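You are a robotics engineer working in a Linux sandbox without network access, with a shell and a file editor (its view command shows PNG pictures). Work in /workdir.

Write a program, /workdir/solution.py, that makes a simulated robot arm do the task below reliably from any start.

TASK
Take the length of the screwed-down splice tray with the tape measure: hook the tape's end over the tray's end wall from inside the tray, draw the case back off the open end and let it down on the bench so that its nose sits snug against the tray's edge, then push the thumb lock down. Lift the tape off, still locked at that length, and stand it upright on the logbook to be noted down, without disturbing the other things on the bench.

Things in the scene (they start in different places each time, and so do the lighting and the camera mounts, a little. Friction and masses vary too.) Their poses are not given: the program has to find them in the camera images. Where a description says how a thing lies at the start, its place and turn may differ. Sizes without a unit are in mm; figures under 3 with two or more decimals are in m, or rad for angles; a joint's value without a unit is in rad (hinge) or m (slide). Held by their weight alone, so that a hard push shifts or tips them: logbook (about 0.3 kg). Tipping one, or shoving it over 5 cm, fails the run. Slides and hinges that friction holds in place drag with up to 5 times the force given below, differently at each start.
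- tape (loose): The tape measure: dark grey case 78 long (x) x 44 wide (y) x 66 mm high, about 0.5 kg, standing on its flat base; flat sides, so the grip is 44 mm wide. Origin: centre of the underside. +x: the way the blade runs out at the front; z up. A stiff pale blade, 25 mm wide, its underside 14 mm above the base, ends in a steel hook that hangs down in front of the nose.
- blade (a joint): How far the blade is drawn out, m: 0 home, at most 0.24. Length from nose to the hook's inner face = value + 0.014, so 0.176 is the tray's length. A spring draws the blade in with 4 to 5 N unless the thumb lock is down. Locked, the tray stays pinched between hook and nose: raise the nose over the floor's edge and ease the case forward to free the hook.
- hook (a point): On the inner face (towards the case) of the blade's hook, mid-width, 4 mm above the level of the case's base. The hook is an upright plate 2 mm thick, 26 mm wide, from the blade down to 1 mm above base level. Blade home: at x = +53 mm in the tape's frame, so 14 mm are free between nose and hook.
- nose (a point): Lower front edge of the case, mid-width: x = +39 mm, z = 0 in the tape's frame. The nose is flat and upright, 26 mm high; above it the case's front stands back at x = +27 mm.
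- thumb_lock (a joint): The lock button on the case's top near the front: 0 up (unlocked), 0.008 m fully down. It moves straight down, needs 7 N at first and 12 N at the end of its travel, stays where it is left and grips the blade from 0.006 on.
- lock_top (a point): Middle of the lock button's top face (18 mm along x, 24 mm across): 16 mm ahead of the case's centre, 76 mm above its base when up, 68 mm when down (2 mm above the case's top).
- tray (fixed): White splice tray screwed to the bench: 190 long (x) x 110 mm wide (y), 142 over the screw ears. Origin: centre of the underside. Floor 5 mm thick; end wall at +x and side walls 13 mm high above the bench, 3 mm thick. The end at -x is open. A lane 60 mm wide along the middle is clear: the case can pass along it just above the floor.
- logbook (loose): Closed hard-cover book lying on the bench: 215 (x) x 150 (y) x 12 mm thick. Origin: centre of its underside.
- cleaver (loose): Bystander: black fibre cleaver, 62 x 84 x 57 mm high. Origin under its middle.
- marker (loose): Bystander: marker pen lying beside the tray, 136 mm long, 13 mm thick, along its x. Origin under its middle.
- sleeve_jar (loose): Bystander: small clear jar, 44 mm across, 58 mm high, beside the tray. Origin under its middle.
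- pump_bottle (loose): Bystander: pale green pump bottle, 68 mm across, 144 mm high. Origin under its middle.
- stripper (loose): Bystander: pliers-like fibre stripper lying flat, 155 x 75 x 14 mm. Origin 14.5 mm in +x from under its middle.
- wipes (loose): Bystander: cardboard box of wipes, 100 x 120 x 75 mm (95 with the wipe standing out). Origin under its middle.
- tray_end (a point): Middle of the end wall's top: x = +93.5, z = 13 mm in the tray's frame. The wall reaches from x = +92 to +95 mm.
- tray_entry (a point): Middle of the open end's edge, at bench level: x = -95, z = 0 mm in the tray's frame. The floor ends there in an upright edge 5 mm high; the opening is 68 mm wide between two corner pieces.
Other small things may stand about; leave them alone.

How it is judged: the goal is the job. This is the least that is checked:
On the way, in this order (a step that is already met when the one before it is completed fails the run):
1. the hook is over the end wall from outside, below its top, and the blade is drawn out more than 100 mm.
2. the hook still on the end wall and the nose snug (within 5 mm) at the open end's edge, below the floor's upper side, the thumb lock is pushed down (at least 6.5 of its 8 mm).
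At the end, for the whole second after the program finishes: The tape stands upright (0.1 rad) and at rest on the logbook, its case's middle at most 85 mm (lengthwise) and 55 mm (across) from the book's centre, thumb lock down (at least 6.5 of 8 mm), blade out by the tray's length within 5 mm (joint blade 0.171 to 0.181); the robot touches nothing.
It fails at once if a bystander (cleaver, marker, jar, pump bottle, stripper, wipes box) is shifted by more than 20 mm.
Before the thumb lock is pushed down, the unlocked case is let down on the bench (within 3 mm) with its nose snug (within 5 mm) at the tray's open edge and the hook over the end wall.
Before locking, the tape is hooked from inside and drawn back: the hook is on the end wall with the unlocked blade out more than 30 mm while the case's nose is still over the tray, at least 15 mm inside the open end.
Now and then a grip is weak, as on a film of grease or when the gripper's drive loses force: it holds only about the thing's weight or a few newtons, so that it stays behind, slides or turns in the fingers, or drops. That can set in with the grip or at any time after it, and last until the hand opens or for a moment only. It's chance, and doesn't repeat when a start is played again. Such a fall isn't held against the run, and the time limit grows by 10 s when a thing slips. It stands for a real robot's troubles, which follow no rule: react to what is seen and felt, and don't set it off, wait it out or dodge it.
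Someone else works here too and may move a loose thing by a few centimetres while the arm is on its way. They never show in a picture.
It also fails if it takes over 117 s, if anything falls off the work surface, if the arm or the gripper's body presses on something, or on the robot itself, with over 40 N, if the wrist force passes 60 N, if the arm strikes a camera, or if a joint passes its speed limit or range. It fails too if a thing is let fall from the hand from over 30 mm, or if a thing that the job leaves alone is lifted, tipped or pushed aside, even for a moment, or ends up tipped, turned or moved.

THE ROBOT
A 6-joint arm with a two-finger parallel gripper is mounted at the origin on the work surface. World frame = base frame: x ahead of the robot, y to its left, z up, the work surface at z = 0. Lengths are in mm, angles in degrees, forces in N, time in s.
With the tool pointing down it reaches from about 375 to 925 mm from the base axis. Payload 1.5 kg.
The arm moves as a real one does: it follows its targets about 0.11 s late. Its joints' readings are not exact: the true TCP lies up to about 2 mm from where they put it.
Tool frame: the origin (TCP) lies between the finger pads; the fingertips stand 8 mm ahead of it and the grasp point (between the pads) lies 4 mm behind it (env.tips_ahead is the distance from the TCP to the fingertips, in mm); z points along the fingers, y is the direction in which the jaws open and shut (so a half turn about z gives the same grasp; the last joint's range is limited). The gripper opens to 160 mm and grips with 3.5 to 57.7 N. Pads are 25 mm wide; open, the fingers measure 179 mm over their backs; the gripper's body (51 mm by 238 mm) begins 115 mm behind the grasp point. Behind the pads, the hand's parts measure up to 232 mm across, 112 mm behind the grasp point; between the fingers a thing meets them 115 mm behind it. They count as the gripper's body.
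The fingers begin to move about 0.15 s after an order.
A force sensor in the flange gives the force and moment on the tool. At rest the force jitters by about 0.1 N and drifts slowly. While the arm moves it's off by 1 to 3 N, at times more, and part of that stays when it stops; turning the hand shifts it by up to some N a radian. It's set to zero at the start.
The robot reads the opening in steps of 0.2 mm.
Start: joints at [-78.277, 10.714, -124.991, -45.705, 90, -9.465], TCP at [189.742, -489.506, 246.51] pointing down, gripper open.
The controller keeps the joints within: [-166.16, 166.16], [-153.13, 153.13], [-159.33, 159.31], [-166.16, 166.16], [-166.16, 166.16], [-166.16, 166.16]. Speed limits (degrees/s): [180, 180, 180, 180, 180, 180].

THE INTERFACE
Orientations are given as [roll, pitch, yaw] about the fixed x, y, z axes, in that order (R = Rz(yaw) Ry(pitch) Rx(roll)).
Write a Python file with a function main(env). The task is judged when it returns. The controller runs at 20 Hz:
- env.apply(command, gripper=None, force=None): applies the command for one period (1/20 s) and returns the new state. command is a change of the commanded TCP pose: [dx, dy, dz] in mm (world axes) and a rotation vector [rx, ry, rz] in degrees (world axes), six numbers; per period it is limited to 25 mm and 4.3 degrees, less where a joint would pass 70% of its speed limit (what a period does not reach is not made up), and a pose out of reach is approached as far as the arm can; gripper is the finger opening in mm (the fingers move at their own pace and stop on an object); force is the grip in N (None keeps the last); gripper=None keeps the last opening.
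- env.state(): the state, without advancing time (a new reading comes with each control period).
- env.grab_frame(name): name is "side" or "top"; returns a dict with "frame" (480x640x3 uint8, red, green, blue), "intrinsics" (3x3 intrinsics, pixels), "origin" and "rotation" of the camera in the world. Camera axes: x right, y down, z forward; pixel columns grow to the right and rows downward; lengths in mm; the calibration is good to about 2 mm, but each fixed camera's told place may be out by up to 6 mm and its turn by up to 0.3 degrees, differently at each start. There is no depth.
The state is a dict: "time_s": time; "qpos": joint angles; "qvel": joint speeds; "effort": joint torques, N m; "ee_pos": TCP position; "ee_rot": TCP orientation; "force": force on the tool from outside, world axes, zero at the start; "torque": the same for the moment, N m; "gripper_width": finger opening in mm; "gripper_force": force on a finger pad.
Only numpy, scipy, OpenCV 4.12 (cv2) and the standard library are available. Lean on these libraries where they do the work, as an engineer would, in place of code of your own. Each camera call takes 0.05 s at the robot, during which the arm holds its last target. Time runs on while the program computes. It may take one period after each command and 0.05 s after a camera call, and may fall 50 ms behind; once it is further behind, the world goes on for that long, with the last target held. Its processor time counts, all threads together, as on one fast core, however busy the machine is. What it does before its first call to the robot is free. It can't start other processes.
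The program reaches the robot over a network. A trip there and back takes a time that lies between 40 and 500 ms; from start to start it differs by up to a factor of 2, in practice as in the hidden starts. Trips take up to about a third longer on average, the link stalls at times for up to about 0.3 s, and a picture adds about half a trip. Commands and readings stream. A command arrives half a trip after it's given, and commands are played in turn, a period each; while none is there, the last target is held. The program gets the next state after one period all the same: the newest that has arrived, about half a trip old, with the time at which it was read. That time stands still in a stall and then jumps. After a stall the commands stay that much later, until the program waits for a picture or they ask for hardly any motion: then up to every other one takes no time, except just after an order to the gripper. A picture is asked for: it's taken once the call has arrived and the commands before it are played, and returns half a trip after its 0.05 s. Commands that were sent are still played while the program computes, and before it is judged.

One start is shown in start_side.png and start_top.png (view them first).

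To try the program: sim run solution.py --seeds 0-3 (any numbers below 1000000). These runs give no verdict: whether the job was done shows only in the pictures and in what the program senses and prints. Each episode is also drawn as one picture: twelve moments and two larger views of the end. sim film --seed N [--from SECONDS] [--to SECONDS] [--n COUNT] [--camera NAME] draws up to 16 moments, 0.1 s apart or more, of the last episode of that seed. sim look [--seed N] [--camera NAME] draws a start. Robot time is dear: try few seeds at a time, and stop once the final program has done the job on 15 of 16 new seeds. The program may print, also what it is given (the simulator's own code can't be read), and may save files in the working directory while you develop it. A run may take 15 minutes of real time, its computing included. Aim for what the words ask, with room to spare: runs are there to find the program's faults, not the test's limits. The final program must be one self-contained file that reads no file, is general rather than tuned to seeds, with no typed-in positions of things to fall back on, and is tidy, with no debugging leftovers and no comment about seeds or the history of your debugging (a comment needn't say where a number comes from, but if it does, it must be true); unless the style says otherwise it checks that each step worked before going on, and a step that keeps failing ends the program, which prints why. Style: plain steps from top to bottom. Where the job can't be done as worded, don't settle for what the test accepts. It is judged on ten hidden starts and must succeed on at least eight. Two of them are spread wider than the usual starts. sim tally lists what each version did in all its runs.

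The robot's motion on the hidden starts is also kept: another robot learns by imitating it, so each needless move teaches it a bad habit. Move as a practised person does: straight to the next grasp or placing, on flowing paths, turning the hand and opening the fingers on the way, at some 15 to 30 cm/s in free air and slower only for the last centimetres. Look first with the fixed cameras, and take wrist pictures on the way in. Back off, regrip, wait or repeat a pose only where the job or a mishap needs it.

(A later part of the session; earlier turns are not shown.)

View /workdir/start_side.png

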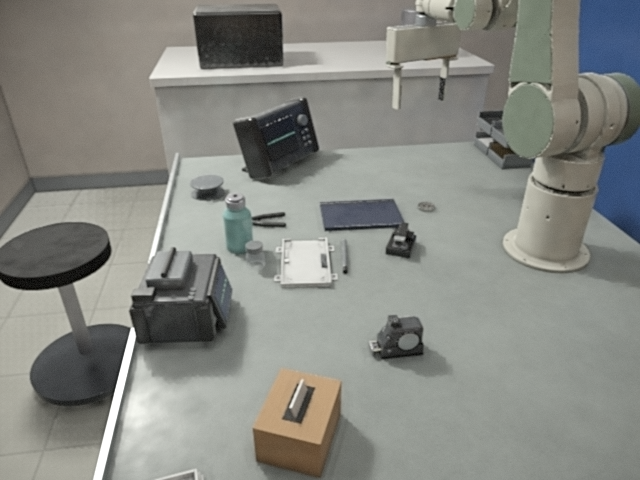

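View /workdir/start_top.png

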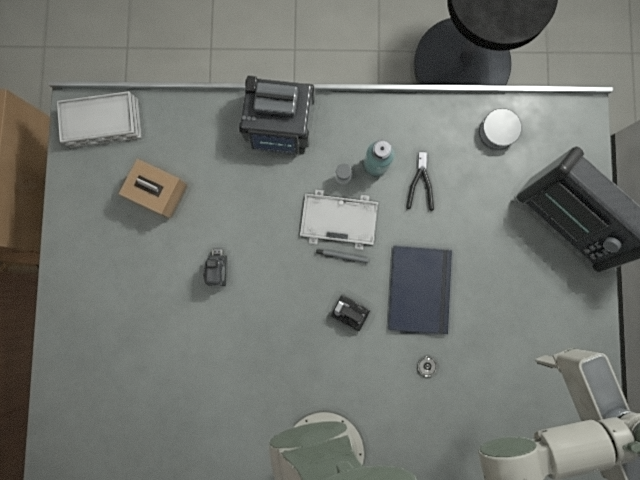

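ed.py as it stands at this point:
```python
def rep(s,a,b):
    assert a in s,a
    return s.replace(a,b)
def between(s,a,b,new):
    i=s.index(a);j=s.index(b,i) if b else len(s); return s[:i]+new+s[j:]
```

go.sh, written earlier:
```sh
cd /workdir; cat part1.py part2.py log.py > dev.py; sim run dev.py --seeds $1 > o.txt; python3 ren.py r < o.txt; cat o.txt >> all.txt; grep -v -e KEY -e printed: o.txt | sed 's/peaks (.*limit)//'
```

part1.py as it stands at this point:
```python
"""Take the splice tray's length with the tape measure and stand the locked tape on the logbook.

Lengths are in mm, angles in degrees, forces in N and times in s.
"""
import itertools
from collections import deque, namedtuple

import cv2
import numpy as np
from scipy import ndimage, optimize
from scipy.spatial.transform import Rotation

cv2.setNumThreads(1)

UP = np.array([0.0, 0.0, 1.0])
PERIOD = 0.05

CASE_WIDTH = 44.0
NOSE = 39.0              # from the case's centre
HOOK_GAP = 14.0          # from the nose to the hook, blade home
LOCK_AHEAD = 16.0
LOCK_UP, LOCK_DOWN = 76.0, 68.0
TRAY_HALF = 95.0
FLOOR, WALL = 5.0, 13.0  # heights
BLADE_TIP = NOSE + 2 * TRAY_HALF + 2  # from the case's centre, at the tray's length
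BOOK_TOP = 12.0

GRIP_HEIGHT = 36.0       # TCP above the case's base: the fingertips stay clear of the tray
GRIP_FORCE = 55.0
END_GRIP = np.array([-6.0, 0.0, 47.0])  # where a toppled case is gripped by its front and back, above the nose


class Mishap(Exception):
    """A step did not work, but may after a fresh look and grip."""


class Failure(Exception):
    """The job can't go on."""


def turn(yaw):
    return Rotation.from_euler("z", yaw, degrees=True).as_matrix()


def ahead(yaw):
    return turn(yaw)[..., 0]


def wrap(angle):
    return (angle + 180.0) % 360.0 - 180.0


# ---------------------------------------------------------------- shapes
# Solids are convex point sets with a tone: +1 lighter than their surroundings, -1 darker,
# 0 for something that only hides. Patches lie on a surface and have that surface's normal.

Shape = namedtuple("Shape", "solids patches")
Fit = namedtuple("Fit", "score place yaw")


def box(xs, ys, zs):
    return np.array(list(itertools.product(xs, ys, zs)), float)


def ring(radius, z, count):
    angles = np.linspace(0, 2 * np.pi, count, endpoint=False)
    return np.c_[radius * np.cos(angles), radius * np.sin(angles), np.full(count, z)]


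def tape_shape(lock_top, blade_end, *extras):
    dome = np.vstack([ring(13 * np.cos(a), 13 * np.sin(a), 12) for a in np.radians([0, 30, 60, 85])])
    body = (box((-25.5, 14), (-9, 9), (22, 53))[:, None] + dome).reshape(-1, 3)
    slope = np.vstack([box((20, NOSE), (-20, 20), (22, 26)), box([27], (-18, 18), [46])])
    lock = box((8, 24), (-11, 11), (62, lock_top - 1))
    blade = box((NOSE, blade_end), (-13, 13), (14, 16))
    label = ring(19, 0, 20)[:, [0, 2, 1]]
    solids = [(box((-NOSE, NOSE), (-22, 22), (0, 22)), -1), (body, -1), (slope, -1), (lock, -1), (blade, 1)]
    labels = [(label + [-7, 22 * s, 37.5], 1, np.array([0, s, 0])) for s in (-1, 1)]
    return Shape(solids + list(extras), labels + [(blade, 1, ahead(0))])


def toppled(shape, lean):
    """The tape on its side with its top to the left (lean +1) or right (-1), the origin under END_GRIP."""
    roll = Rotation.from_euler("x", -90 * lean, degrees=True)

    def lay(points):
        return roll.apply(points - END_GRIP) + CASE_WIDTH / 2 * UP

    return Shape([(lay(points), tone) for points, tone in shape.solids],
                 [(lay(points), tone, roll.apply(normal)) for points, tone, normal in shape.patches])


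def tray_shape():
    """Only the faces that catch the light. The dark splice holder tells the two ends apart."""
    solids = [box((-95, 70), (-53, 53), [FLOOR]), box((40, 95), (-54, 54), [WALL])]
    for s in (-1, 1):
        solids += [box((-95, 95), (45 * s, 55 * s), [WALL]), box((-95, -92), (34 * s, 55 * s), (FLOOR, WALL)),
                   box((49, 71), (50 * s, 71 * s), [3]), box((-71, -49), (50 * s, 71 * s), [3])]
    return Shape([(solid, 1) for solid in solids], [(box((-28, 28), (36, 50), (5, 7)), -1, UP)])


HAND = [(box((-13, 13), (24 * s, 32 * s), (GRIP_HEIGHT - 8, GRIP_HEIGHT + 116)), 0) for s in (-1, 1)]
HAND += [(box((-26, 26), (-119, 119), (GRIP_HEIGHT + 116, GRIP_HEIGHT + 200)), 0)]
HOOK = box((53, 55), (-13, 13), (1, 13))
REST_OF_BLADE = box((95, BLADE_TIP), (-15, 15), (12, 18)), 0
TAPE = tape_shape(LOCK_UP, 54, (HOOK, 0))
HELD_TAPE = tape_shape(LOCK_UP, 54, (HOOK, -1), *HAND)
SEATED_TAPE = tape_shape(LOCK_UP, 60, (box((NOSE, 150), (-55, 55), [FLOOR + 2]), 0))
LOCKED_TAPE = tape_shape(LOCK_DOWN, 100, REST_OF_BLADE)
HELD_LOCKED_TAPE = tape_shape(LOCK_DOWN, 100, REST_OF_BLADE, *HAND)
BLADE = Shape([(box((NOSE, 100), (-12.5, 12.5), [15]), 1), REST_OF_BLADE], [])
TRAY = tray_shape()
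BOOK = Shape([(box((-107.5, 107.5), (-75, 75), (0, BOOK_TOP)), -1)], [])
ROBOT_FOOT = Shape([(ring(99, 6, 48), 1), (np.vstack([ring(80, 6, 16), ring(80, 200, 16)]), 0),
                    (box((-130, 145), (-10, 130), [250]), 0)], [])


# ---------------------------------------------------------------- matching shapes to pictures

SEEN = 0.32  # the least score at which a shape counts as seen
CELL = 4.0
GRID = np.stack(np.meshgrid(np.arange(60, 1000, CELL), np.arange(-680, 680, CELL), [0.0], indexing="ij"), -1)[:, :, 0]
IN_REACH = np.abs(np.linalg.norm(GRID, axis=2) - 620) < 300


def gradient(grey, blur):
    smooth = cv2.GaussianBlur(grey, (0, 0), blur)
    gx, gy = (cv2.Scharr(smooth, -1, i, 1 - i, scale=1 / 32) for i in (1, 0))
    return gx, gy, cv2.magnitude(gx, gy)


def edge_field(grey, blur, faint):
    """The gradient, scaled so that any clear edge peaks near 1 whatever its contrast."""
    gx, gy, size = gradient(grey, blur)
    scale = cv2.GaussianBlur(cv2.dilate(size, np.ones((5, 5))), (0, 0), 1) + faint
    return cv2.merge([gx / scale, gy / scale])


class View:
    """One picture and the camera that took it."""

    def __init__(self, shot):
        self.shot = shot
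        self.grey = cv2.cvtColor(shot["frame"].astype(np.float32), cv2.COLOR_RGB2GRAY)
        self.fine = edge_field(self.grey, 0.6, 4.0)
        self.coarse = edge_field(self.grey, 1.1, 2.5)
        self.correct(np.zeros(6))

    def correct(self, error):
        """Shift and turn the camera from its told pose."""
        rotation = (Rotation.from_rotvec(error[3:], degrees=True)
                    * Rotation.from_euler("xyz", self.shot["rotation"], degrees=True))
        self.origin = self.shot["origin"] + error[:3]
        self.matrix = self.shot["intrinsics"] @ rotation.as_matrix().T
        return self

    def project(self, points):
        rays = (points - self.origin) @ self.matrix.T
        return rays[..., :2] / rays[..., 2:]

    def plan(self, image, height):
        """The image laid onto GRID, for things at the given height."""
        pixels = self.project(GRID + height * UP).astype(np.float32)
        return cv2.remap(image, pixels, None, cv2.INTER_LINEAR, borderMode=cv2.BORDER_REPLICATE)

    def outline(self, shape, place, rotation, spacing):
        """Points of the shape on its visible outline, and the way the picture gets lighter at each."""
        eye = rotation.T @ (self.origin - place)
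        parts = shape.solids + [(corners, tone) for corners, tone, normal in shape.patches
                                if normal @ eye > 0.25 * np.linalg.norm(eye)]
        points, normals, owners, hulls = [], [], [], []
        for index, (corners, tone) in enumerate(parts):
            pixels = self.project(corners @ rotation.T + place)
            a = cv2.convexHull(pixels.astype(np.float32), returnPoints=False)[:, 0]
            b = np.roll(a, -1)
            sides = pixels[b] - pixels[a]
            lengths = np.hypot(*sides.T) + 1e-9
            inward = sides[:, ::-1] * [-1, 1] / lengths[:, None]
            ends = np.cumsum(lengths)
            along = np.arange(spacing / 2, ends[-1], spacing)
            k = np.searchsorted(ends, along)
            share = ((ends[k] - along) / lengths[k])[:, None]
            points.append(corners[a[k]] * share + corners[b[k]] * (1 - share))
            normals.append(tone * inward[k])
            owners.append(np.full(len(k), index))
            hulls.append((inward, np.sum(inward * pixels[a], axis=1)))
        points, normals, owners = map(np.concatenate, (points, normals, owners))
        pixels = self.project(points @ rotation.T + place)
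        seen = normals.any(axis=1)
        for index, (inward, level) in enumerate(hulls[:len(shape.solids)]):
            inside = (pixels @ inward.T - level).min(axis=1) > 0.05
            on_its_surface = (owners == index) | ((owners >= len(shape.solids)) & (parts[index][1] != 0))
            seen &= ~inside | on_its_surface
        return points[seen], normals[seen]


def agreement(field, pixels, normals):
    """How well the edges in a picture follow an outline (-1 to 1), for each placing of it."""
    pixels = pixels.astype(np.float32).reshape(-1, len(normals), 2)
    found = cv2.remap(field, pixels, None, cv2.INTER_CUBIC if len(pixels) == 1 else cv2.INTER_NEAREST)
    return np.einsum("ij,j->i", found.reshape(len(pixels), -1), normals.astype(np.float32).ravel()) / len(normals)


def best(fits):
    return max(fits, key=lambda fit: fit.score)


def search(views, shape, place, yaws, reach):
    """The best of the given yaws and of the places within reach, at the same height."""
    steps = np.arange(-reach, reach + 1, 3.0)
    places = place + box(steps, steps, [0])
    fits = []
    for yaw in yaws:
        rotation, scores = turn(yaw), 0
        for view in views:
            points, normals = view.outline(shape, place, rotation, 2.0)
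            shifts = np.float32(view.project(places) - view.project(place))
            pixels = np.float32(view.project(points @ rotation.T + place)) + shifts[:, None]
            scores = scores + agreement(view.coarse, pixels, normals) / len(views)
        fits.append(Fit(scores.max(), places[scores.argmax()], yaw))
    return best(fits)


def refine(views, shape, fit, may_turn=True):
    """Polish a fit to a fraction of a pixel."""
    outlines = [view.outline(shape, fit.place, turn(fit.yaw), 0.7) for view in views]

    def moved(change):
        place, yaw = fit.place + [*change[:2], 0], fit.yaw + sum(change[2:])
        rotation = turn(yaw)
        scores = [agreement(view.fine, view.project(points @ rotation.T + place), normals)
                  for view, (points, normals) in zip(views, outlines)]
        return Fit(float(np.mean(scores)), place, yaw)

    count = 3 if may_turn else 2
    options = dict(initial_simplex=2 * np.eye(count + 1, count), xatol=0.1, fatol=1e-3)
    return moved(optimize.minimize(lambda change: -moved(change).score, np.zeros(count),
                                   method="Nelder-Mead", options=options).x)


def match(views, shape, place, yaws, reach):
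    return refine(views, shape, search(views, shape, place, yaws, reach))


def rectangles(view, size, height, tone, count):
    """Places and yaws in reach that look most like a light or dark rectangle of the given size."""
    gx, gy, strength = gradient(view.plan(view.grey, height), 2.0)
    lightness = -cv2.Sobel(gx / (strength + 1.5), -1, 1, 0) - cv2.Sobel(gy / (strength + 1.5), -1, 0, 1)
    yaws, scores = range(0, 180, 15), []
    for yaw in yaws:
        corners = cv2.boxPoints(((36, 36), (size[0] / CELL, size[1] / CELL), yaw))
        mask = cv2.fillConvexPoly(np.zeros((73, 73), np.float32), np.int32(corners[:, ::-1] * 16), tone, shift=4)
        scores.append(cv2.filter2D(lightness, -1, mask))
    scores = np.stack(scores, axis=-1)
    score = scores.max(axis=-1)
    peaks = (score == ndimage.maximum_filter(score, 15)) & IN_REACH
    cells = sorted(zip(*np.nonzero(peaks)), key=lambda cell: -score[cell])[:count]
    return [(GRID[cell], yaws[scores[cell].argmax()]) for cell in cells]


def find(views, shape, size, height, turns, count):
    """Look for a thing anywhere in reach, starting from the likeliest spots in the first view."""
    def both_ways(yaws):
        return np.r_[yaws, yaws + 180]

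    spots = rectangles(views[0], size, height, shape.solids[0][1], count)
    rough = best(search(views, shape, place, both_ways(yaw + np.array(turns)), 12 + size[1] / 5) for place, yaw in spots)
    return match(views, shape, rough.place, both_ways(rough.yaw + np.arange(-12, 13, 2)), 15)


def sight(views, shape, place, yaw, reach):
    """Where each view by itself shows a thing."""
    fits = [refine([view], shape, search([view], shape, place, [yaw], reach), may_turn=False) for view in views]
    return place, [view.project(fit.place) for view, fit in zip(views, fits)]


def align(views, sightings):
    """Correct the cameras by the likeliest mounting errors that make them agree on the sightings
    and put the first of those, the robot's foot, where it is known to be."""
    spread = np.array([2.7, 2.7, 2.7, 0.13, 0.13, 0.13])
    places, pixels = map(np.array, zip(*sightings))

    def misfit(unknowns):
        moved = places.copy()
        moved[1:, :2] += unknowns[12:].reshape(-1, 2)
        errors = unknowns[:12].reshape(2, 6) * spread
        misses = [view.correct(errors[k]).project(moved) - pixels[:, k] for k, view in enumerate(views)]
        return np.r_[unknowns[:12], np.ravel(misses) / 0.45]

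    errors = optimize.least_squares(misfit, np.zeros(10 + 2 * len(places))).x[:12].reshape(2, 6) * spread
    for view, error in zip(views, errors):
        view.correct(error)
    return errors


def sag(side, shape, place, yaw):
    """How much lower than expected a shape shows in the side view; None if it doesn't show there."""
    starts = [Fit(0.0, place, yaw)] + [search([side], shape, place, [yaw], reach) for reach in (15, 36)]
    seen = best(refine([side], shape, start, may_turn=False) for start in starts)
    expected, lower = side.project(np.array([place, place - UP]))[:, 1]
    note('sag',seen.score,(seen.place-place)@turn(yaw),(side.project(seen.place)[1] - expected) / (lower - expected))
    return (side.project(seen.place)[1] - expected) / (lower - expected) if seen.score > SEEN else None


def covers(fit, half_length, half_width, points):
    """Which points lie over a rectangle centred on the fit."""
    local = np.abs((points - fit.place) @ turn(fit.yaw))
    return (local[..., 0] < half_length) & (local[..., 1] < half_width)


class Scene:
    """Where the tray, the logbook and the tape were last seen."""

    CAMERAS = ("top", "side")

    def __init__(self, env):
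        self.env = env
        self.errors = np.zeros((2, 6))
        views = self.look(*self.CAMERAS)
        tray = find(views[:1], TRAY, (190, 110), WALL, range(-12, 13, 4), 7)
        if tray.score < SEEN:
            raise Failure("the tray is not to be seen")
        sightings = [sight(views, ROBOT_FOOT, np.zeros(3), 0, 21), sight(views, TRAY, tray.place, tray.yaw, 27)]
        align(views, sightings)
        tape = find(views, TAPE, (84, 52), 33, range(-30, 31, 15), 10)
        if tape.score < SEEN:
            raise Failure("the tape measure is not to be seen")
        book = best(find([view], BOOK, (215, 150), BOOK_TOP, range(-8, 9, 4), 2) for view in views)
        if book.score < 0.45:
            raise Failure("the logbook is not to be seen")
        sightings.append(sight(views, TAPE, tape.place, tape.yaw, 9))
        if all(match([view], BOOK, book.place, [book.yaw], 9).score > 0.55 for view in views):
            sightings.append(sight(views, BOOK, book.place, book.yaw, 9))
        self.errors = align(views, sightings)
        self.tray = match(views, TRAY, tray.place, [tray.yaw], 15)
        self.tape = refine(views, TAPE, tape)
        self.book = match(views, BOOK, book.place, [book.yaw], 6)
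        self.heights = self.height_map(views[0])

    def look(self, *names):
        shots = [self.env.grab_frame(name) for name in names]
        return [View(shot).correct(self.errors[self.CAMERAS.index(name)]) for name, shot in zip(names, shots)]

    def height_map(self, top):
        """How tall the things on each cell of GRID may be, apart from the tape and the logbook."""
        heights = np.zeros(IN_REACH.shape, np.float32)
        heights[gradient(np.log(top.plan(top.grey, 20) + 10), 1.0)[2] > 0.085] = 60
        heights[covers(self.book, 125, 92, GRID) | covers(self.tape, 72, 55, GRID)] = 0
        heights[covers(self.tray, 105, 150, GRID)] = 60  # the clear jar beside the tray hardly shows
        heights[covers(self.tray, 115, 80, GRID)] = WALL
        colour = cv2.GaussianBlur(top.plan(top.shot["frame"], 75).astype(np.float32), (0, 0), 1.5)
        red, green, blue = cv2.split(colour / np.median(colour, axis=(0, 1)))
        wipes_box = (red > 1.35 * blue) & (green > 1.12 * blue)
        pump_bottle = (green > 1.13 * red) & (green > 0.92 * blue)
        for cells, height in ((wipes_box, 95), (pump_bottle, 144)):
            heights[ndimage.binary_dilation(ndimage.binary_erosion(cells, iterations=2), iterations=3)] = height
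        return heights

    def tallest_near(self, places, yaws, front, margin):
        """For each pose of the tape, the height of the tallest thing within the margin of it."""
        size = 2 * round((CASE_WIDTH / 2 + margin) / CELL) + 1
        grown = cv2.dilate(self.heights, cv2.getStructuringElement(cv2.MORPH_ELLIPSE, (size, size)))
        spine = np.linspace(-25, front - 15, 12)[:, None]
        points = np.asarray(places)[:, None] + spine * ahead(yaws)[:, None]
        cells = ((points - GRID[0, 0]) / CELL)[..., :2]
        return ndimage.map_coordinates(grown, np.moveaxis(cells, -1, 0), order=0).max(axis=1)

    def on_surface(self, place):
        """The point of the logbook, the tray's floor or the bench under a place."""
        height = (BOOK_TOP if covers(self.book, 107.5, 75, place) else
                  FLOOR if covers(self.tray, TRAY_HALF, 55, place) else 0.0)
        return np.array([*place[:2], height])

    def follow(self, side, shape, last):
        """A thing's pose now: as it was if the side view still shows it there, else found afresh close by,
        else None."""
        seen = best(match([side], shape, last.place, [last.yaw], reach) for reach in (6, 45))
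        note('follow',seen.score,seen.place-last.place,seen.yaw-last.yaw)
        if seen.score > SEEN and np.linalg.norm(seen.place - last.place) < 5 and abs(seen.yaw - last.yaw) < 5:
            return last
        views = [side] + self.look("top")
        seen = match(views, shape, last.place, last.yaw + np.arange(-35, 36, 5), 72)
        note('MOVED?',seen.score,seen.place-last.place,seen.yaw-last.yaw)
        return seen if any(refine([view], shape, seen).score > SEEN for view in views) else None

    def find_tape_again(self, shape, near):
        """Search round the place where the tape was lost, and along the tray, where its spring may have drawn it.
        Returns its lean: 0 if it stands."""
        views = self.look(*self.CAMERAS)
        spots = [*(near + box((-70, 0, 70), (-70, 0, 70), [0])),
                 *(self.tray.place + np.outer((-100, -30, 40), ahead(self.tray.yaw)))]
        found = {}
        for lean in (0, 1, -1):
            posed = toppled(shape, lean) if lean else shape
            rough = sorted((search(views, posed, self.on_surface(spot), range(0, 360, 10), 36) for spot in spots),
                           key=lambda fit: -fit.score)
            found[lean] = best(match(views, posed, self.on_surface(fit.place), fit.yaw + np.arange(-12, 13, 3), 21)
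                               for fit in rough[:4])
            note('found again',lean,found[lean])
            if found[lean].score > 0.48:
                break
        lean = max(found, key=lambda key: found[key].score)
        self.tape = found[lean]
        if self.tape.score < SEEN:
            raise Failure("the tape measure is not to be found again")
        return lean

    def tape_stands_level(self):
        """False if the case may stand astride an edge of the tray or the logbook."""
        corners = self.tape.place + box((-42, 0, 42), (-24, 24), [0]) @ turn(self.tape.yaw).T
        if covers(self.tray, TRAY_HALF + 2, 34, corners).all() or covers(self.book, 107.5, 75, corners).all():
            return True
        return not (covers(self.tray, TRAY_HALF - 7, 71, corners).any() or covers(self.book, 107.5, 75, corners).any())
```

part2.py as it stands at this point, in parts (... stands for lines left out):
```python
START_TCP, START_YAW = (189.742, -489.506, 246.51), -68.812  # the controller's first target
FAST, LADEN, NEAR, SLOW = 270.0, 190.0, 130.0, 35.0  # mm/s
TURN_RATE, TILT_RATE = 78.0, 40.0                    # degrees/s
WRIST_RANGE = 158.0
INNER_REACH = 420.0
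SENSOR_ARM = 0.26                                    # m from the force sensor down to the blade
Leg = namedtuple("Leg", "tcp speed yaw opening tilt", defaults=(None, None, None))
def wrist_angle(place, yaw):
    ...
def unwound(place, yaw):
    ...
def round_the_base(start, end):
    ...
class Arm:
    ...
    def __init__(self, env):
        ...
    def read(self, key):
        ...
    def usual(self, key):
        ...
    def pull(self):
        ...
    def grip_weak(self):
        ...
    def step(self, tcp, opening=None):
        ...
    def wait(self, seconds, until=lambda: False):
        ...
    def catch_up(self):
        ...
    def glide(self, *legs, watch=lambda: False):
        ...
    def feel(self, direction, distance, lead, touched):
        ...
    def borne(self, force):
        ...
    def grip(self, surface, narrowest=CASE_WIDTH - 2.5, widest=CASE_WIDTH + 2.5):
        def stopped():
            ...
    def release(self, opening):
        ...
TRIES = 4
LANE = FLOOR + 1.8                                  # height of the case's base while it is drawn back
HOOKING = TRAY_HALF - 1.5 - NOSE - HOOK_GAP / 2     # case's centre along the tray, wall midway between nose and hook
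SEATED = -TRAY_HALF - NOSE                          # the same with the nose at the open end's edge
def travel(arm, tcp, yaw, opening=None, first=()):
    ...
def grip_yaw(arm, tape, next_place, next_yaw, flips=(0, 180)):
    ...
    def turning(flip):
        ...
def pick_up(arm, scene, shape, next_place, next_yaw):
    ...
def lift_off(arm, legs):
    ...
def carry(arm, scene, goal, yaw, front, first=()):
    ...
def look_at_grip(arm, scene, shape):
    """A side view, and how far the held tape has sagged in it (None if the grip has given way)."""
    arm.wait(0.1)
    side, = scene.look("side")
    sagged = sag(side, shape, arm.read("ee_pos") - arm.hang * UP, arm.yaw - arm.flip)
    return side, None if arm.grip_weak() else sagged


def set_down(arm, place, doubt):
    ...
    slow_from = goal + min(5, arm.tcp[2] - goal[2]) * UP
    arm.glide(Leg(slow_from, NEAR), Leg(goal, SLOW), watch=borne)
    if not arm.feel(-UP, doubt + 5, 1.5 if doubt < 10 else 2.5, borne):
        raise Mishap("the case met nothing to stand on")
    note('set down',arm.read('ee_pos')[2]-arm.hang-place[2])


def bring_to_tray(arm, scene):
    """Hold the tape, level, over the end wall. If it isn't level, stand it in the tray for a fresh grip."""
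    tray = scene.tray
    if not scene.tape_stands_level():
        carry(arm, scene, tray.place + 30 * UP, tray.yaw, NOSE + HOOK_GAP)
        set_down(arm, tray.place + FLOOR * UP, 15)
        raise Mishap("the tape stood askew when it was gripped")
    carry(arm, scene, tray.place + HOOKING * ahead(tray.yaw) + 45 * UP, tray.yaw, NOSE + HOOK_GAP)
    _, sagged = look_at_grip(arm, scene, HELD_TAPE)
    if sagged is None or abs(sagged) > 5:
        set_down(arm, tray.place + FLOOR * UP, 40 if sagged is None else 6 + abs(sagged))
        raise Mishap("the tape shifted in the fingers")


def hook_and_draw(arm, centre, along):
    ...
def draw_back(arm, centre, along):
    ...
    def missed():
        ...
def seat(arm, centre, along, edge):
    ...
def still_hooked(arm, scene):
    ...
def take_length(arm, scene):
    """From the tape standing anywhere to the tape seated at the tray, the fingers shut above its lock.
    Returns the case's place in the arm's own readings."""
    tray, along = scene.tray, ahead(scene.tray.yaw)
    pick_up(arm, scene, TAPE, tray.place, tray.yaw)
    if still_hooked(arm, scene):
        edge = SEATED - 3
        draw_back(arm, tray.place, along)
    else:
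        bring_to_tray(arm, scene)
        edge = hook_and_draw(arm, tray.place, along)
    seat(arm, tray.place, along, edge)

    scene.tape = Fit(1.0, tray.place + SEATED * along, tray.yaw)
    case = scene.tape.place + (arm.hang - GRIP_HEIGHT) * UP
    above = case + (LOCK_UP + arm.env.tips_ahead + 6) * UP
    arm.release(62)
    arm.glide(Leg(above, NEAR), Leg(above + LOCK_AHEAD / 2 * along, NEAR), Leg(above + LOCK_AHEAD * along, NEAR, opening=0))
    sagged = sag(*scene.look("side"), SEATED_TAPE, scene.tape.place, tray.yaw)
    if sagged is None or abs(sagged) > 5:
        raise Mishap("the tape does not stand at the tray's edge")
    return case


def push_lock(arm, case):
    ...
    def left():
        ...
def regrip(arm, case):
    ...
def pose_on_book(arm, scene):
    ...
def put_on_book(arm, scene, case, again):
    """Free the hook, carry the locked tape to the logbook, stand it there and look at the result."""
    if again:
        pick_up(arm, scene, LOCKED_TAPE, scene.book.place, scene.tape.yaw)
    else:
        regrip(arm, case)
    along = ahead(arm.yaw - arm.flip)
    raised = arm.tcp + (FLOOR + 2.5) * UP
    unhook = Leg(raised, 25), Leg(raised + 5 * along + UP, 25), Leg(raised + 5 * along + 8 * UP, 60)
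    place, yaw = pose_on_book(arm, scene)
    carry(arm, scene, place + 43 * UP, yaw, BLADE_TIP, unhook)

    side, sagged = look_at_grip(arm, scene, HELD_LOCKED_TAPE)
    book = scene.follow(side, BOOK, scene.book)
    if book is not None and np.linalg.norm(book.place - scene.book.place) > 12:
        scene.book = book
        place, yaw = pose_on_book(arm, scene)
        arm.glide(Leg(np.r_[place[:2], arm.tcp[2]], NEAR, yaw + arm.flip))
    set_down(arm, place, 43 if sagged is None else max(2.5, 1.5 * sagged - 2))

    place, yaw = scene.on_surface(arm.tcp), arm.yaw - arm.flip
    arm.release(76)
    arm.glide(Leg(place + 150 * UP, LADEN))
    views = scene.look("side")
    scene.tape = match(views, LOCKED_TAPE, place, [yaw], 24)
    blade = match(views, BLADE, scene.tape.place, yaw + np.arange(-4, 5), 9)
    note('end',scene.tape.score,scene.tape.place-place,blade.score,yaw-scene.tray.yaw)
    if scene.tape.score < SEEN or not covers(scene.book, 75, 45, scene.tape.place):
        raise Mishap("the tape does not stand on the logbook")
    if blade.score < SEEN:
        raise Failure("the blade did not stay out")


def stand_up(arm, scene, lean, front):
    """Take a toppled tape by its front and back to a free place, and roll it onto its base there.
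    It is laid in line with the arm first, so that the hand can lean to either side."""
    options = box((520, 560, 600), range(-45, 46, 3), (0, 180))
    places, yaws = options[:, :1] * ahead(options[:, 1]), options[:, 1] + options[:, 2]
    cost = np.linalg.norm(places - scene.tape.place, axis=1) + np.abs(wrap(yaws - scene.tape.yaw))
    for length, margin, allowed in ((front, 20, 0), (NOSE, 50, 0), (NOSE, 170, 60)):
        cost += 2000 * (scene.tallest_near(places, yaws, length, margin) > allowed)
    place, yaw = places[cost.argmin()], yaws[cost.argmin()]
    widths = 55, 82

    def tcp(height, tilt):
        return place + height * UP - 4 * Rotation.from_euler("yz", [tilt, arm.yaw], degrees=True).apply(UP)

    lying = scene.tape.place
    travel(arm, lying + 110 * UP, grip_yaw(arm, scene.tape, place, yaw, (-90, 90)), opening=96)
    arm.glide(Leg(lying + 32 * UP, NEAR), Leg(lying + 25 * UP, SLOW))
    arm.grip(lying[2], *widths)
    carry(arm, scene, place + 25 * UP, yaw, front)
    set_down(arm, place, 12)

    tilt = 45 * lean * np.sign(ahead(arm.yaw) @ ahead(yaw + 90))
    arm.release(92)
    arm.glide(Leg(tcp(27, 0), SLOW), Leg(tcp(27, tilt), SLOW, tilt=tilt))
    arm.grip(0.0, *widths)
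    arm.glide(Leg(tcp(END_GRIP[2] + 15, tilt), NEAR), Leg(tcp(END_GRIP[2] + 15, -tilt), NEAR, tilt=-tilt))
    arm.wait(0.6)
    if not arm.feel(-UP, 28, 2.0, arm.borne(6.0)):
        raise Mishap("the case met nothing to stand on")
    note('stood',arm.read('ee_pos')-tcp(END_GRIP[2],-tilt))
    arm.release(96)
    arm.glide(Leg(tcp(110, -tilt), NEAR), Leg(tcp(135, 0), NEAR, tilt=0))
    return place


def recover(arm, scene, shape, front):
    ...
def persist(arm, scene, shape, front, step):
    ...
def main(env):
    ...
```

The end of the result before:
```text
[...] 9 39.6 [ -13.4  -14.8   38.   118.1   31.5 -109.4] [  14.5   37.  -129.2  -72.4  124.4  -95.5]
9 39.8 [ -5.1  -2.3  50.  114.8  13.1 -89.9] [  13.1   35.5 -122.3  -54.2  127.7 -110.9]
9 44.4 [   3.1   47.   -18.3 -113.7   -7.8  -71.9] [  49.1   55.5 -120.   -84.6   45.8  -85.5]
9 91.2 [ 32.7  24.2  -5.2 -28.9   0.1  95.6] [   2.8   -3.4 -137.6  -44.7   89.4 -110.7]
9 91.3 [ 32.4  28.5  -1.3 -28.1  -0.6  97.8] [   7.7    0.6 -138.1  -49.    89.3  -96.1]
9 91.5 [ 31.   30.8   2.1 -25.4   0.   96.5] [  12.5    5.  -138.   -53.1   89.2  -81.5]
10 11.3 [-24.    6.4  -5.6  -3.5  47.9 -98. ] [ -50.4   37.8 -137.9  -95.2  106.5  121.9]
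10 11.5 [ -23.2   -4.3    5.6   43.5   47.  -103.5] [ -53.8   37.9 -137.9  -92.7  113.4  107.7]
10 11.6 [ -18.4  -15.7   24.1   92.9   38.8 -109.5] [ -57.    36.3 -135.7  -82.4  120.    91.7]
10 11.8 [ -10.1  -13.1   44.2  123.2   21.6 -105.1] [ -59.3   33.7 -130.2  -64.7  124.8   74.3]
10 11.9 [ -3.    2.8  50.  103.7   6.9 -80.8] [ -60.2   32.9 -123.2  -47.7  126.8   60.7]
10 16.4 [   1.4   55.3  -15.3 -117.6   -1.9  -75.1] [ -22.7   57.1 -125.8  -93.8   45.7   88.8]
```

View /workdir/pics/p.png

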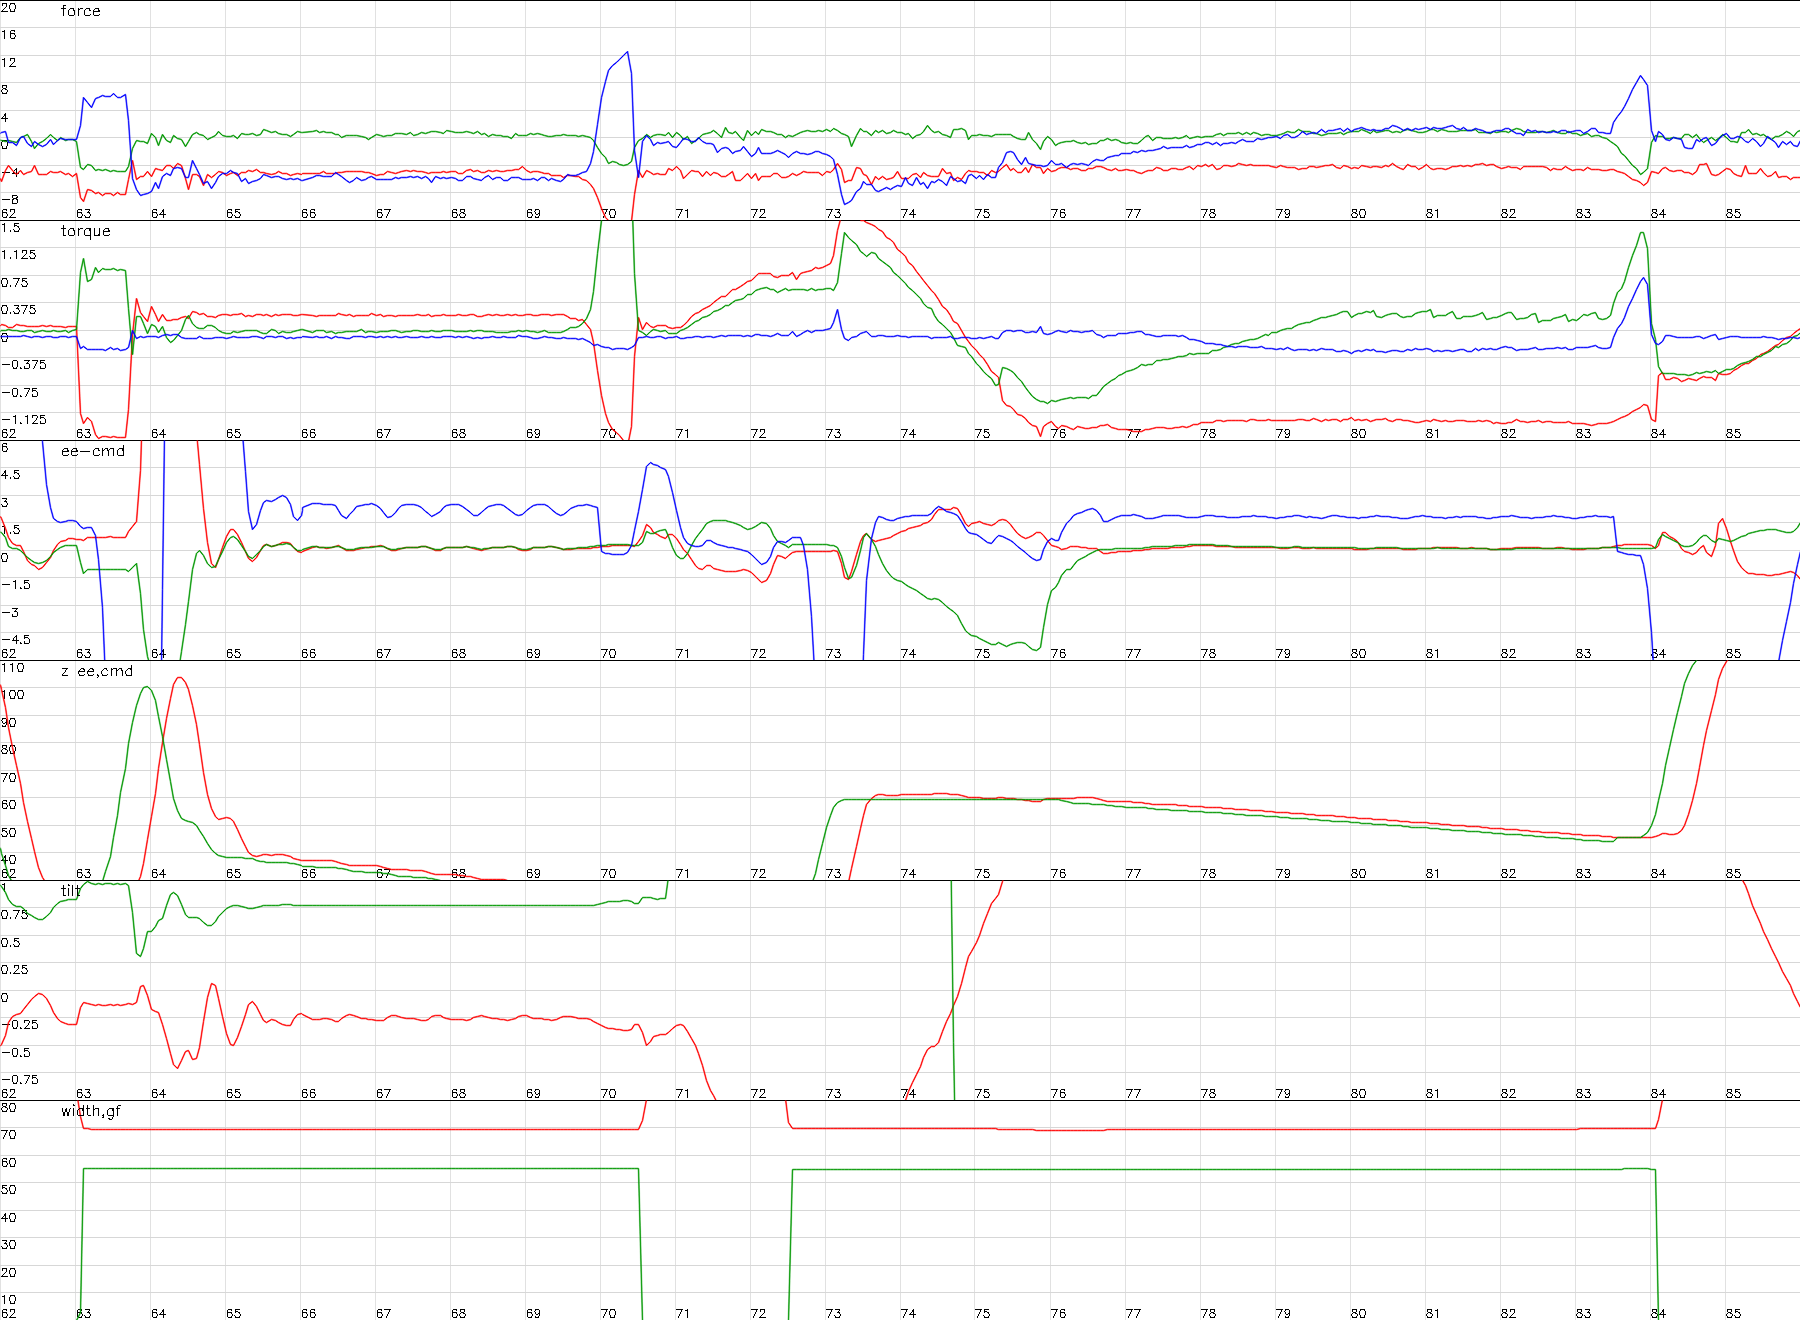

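```bash
cd /workdir; python3 - <<'E'
from ed import *
s=open('part1.py').read()
s=between(s,"def sag(","def covers(",'''def offset_seen(side, shape, place, yaw):
    """How far from its expected place a shape shows in the side view; None if it doesn't show near there.
    One view can't tell a level shift from a sag, so both readings are given."""
    starts = [Fit(0.0, place, yaw)] + [search([side], shape, place, [yaw], reach) for reach in (15, 36)]
    seen = best(refine([side], shape, start, may_turn=False) for start in starts)
    row, expected, lower = side.project(np.array([seen.place, place, place - UP]))[:, 1]
    note('sag',seen.score,(seen.place-place)@turn(yaw),(row - expected) / (lower - expected))
    return Offset(seen.place - place, (row - expected) / (lower - expected)) if seen.score > SEEN else None


''')
s=rep(s,'Fit = namedtuple("Fit", "score place yaw")\n','Fit = namedtuple("Fit", "score place yaw")\nOffset = namedtuple("Offset", "shift sag")\n')
open('part1.py','w').write(s)
s=open('part2.py').read()
s=s.replace("= sag(","= offset_seen(").replace("abs(sagged)","abs(offset.sag)").replace("1.5 * sagged","1.5 * offset.sag")
s=rep(s,"how far the held tape has sagged in it","the held tape's offset in it").replace("sagged","offset")
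s=rep(s,'''        raise Mishap("the tape shifted in the fingers")
''','''        raise Mishap("the tape shifted in the fingers")
    return offset.shift @ ahead(tray.yaw) / 2  # this view and the one before the grip are about equally good
''')
s=rep(s,'''stand it in the tray for a fresh grip."""''','''stand it in the tray for a fresh grip.
    Returns how far forward the case sits in the hand."""''')
s=rep(s,'''        bring_to_tray(arm, scene)
        edge = hook_and_draw(arm, tray.place, along)
    seat(arm, tray.place, along, edge)''','''        centre = tray.place - bring_to_tray(arm, scene) * along
        edge = hook_and_draw(arm, centre, along)
    seat(arm, centre, along, edge)''')
s=rep(s,"        edge = SEATED - 3\n        draw_back(arm, tray.place, along)","        centre, edge = tray.place, SEATED - 3\n        draw_back(arm, centre, along)")
s=rep(s,'''    arm.glide(Leg(tcp(END_GRIP[2] + 15, tilt), NEAR), Leg(tcp(END_GRIP[2] + 15, -tilt), NEAR, tilt=-tilt))
    arm.wait(0.6)
    if not arm.feel(-UP, 28, 2.0,''','''    arm.glide(Leg(tcp(END_GRIP[2] + 10, tilt), NEAR), Leg(tcp(END_GRIP[2] + 25, -tilt), NEAR, tilt=-tilt),
              Leg(tcp(END_GRIP[2] + 10, -tilt), SLOW))
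    arm.wait(0.3)
    if not arm.feel(-UP, 22, 2.8,''')
s=rep(s,"    set_down(arm, place, 12)","    set_down(arm, place, 10)")
open('part2.py','w').write(s)
E
sim run --help | head -1; time (bash go.sh 13,21,30,34,37,11,23,27)
```

```text
usage: sim run [-h] [--seeds SEEDS] [--film] program
seed 13: ran (33.71 s, 1.01 s of it while the program computed)
  : {'wrist_N': 20.15, 'joint_speed': 0.21}; upsets: ['tape was moved 32 mm at 2.4 s']
      3.0 follow 0.66 [-17.3 -25.3   0. ] -1.10
      3.0 MOVED? 0.41 [-17.  -25.1   0. ] 0.44
      6.0 grip 43.56 54.99 [-0.4 -0.8  0.4]
      6.0 carry 75.00 12 40 [-65.9 -99.6]
      9.6 sag 0.49 [3.  2.9 0. ] 2.36
     11.9 lowered False 8.43
     13.7 caught 44.59 nominal 42; pull 5.02
     15.5 bench 0.03 5.50
     17.3 nose 2.74 0.15
     18.7 sag 0.67 [0.7 0.3 0. ] 0.44
     21.3 lock 0.50 -2.60 [-6.3  3.6 16.4]
     23.7 grip 43.56 55.00 [ 0.3 -0.3  0.5]
     23.7 carry 110.00 0 32 [-99.6 -99.6]
     28.0 sag 0.55 [-3.1  0.8  0. ] -3.10
     28.0 follow 0.66 [-0.3 -0.2  0. ] 0.04
     30.7 set down 0.04
     31.9 end 0.58 [ 0.6 -2.2  0. ] 0.84 -360.00
    Done: the tape stands on the logbook, locked at the tray's length.
seed 21: ran (30.76 s, 3.91 s of it while the program computed)
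  : {'wrist_N': 11.02, 'joint_speed': 0.31}
      6.1 follow 0.62 [-0.1 -0.4  0. ] 0.06
      8.7 grip 43.56 54.97 [0.3 0.6 0.5]
      8.7 carry 110.00 10 40 [-36.5  73.5]
     12.6 sag 0.52 [3.8 5.8 0. ] 2.83
     15.3 lowered False 8.39
     17.1 caught 42.62 nominal 42; pull 5.16
     19.1 bench 0.09 5.49
     21.1 nose 0.44 -0.19
     22.4 sag 0.21 [-0.6  6.   0. ] 0.10
     22.4 MISHAP [ 625.6 -168.6   90.6] 0.00
    Mishap: the tape does not stand at the tray's edge.
     25.2 found again 0 Fit(score=0.29690316319465637, place=array([615.7, -54.5,   5. ]), yaw=np.float64(251.96931707920658))
     25.2 found again 1 Fit(score=0.20976883172988892, place=array([ 641.1, -182.4,    0. ]), yaw=np.float64(258.83504223088295))
     25.2 found again -1 Fit(score=0.19842079281806946, place=array([ 639.4, -242.1,   12. ]), yaw=np.float64(195.46219871894033))
    Stopped: the tape measure is not to be found again.
seed 30: ran (88.63 s, 4.08 s of it while the program computed)
  : {'wrist_N': 23.51, 'joint_speed': 0.44}
      5.8 follow 0.67 [0.3 0.5 0. ] -0.08
      8.4 grip 43.56 55.00 [ 0.6 -0.1  0.4]
      8.4 carry 75.00 12 36 [ 30.7 -86.2]
     11.8 sag 0.41 [4.5 2.3 0. ] 2.32
     14.5 lowered False 8.57
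     16.3 caught 42.78 nominal 42; pull 5.19
     18.1 bench 0.17 6.76
     20.1 nose 1.05 0.27
     21.5 sag 0.52 [31.  -0.5  0. ] 17.14
     21.5 MISHAP [ 694.1 -181.9   90.6] 0.00
    Mishap: the tape does not stand at the tray's edge.
     24.2 found again 0 Fit(score=0.5107962489128113, place=array([ 694. , -201.7,    0. ]), yaw=np.float64(272.7302704903978))
     28.0 follow 0.52 [-0.   0.1  0. ] -1.54
     30.6 grip 43.56 54.77 [0.9 0.1 0.6]
     30.6 carry 75.00 0 32 [-87.3  93.8]
     33.8 sag 0.23 [-17.4   2.4   0. ] -10.51
     43.6 set down -0.12
     43.6 MISHAP [686.2 -64.2  41.5] 54.79
    Mishap: the tape shifted in the fingers.
     46.0 found again 0 Fit(score=0.6377627849578857, place=array([684.7, -63.2,   5. ]), yaw=np.float64(274.0729118478569))
     49.8 follow 0.64 [0.1 0.3 0. ] -1.40
     52.4 grip 43.56 54.86 [ 0.7 -0.1  0.6]
     52.4 carry 75.00 9 32 [ 94.1 -86.2]
     55.3 sag 0.45 [4.7 2.5 0. ] 2.40
     58.0 lowered False 8.64
     59.8 caught 39.80 nominal 42; pull 5.50
     61.6 bench 0.09 7.45
     63.6 nose -2.40 -0.20
     65.0 sag 0.53 [29.8 -0.   0. ] 16.41
     65.0 MISHAP [ 694.1 -181.9   90.7] 0.00
    Mishap: the tape does not stand at the tray's edge.
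     67.7 found again 0 Fit(score=0.5014180541038513, place=array([ 693.5, -202.2,    0. ]), yaw=np.float64(272.86968979520424))
     71.4 follow 0.51 [-0.1  0.3  0. ] -1.74
     74.0 grip 43.56 54.69 [0.8 0.1 0.6]
     74.0 carry 75.00 0 32 [-87.1  93.8]
     77.2 sag 0.24 [-17.8   2.3   0. ] -10.72
     87.0 set down -0.07
     87.0 MISHAP [686.2 -64.2  41.6] 54.72
    Mishap: the tape shifted in the fingers.
    Stopped: 4 tries failed, the last because the tape shifted in the fingers.
seed 34: ran (47.08 s, 4.72 s of it while the program computed)
  : {'wrist_N': 19.86, 'joint_speed': 0.33}
      5.5 follow 0.66 [0.3 0.5 0. ] -0.28
      7.9 grip 43.56 54.99 [0.2 0.4 0.4]
      7.9 carry 110.00 12 36 [20.4 96.1]
     11.0 sag 0.50 [5.2 3.1 0. ] 2.81
     13.4 lowered False 8.51
     15.2 caught 42.42 nominal 42; pull 5.03
     17.1 bench 0.23 5.98
     18.9 nose 0.71 0.29
     20.3 sag 0.48 [2.3 2.6 0. ] 0.87
     23.3 lock 0.59 -3.64 [-6.6  3.7 16.2]
     25.5 grip 43.56 55.00 [ 0.3 -0.5  0.6]
     25.5 carry 75.00 0 37 [96.1 96.1]
     26.9 MISHAP [668.4 -92.3 112.2] 0.00
    Mishap: the tape slipped out of the fingers.
     29.0 found again 0 Fit(score=0.44846269488334656, place=array([691.4, -83. ,   0. ]), yaw=np.float64(95.06099239811722))
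     29.0 found again 1 Fit(score=0.21352726221084595, place=array([ 717.1, -109.6,    0. ]), yaw=np.float64(271.5219762427818))
     29.0 found again -1 Fit(score=0.21109414100646973, place=array([ 718.6, -113.1,    0. ]), yaw=np.float64(95.91936089959752))
     35.3 follow 0.46 [-0.5 -2.   0. ] -1.42
     37.7 grip 43.76 54.72 [1.3 0.2 1.1]
     37.7 carry 75.00 0 38 [95.1 95.1]
     41.3 sag 0.65 [-4.3  2.7  0. ] -2.28
     41.3 follow 0.63 [ 0.9 -0.6  0. ] -0.40
     44.0 set down -0.45
     45.2 end 0.54 [-1.6 -1.3  0. ] 0.76 -1.00
    Done: the tape stands on the logbook, locked at the tray's length.
seed 37: ran (34.23 s, 0.96 s of it while the program computed)
  : {'wrist_N': 21.68, 'joint_speed': 0.23}
      5.7 follow 0.64 [0. 0. 0.] 0.00
      8.2 grip 43.56 54.97 [0.3 0.3 0.3]
      8.2 carry 110.00 0 32 [-25.1 -79.6]
     11.4 sag 0.48 [1.7 0.3 0. ] 0.97
     13.9 lowered False 8.39
     15.7 caught 40.88 nominal 42; pull 5.48
     17.4 bench 0.05 7.38
     19.1 nose -0.74 0.38
     20.4 sag 0.50 [-2.9 -0.8  0. ] -1.46
     23.2 lock 0.56 -2.86 [-9.1  5.3 15.6]
     25.5 grip 43.56 54.98 [ 0.4 -0.4  0.6]
     25.5 carry 75.00 0 33 [-79.6 -79.6]
     28.5 sag 0.61 [-3.5  0.8  0. ] -1.62
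     28.5 follow 0.66 [0.1 2.2 0. ] -0.08
     31.1 set down -0.11
     32.3 end 0.53 [ 1.3 -2.8  0. ] 0.78 -360.00
    Done: the tape stands on the logbook, locked at the tray's length.
seed 11: ran (34.73 s, 1.01 s of it while the program computed)
  : {'wrist_N': 15.46, 'joint_speed': 0.52}
      5.3 follow 0.72 [0.4 0.  0. ] 0.78
      7.8 grip 43.56 54.99 [1.  0.1 0.6]
      7.8 carry 75.00 10 37 [-85.5  70.8]
     10.5 sag 0.51 [3.3 6.3 0. ] 2.92
     13.0 lowered False 8.31
     14.8 caught 45.08 nominal 42; pull 5.31
     16.6 bench 0.13 5.28
     18.6 nose 2.96 -0.12
     20.0 sag 0.51 [3.  0.7 0. ] 1.91
     22.5 lock 0.53 -2.34 [-4.5  5.3 13.3]
     24.8 grip 43.56 54.99 [ 0.2 -0.3  0.6]
     24.8 carry 159.00 0 39 [70.8 20.8]
     28.5 sag 0.52 [3.1 7.2 0. ] 3.70
     28.5 follow 0.65 [-0.3  1.5  0. ] 0.46
     31.6 set down 0.06
     32.8 end 0.67 [1.  3.5 0. ] 0.78 -50.00
    Done: the tape stands on the logbook, locked at the tray's length.
seed 23: ran (34.58 s, 1.07 s of it while the program computed)
  : {'wrist_N': 18.47, 'joint_speed': 0.35}; upsets: ['tape was moved 27 mm at 3.0 s']
      3.7 follow 0.50 [21.1 19.4  0. ] -2.10
      3.7 MOVED? 0.37 [21.8 18.7  0. ] 3.30
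      6.9 grip 43.76 54.29 [ 0.3 -0.9  0.7]
      6.9 carry 75.00 0 35 [   0.3 -105.7]
     10.2 sag 0.50 [-3.8  3.1  0. ] -2.47
     12.9 lowered False 8.49
     14.7 caught 44.63 nominal 42; pull 5.64
     16.7 bench -0.20 5.54
     18.4 nose 1.56 -1.07
     19.7 sag 0.66 [1.5 2.9 0. ] 1.14
     22.1 lock 0.57 -1.82 [-7.9 -0.4 16. ]
     24.4 grip 43.76 54.58 [ 0.3 -0.3  0.4]
     24.4 carry 75.00 5 32 [-105.7 -105.7]
     28.7 sag 0.63 [-2.   0.4  0. ] -2.42
     28.7 follow 0.42 [-0.4  0.2  0. ] -0.14
     31.4 set down 0.16
     32.6 end 0.51 [-0.4 -1.4  0. ] 0.79 -360.00
    Done: the tape stands on the logbook, locked at the tray's length.
seed 27: ran (34.63 s, 0.84 s of it while the program computed)
  : {'wrist_N': 16.44, 'joint_speed': 0.22}; upsets: ['tape was moved 32 mm at 2.4 s']
      3.0 follow 0.63 [-26.5  17.7   0. ] 0.68
      3.0 MOVED? 0.45 [-25.7  19.2   0. ] 2.19
      6.2 grip 43.76 54.47 [-0.  -1.2  0.6]
      6.2 carry 75.00 0 36 [-11.8  83. ]
      9.2 sag 0.54 [5.8 4.9 0. ] 3.63
     11.6 lowered False 8.39
     13.4 caught 41.37 nominal 42; pull 5.21
     15.2 bench 0.39 5.76
     16.7 nose -0.85 -0.22
     18.1 sag 0.51 [-0.3  3.5  0. ] -0.19
     20.9 lock 0.54 -2.60 [-12.2   6.8  14.3]
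     23.2 grip 43.56 54.65 [ 0.4 -0.4  0.7]
     23.2 carry 159.00 0 35 [83. 83.]
     28.7 sag 0.57 [-0.3  1.2  0. ] -0.37
     28.7 follow 0.46 [ 0.9 -0.   0. ] 0.03
     31.5 set down 0.08
     32.7 end 0.43 [ 1.4 -0.5  0. ] 0.83 0.00
    Done: the tape stands on the logbook, locked at the tray's length.
seed 11 drawn, picture: /workdir/pics/film_88_11.png
seed 13 drawn, picture: /workdir/pics/film_88_13.png
seed 21 drawn, picture: /workdir/pics/film_88_21.png
seed 23 drawn, picture: /workdir/pics/film_88_23.png
seed 27 drawn, picture: /workdir/pics/film_88_27.png
seed 30 drawn, picture: /workdir/pics/film_88_30.png
seed 34 drawn, picture: /workdir/pics/film_88_34.png
seed 37 drawn, picture: /workdir/pics/film_88_37.png
8 run

real	2m10.405s
user	0m0.052s
sys	0m0.046s
```

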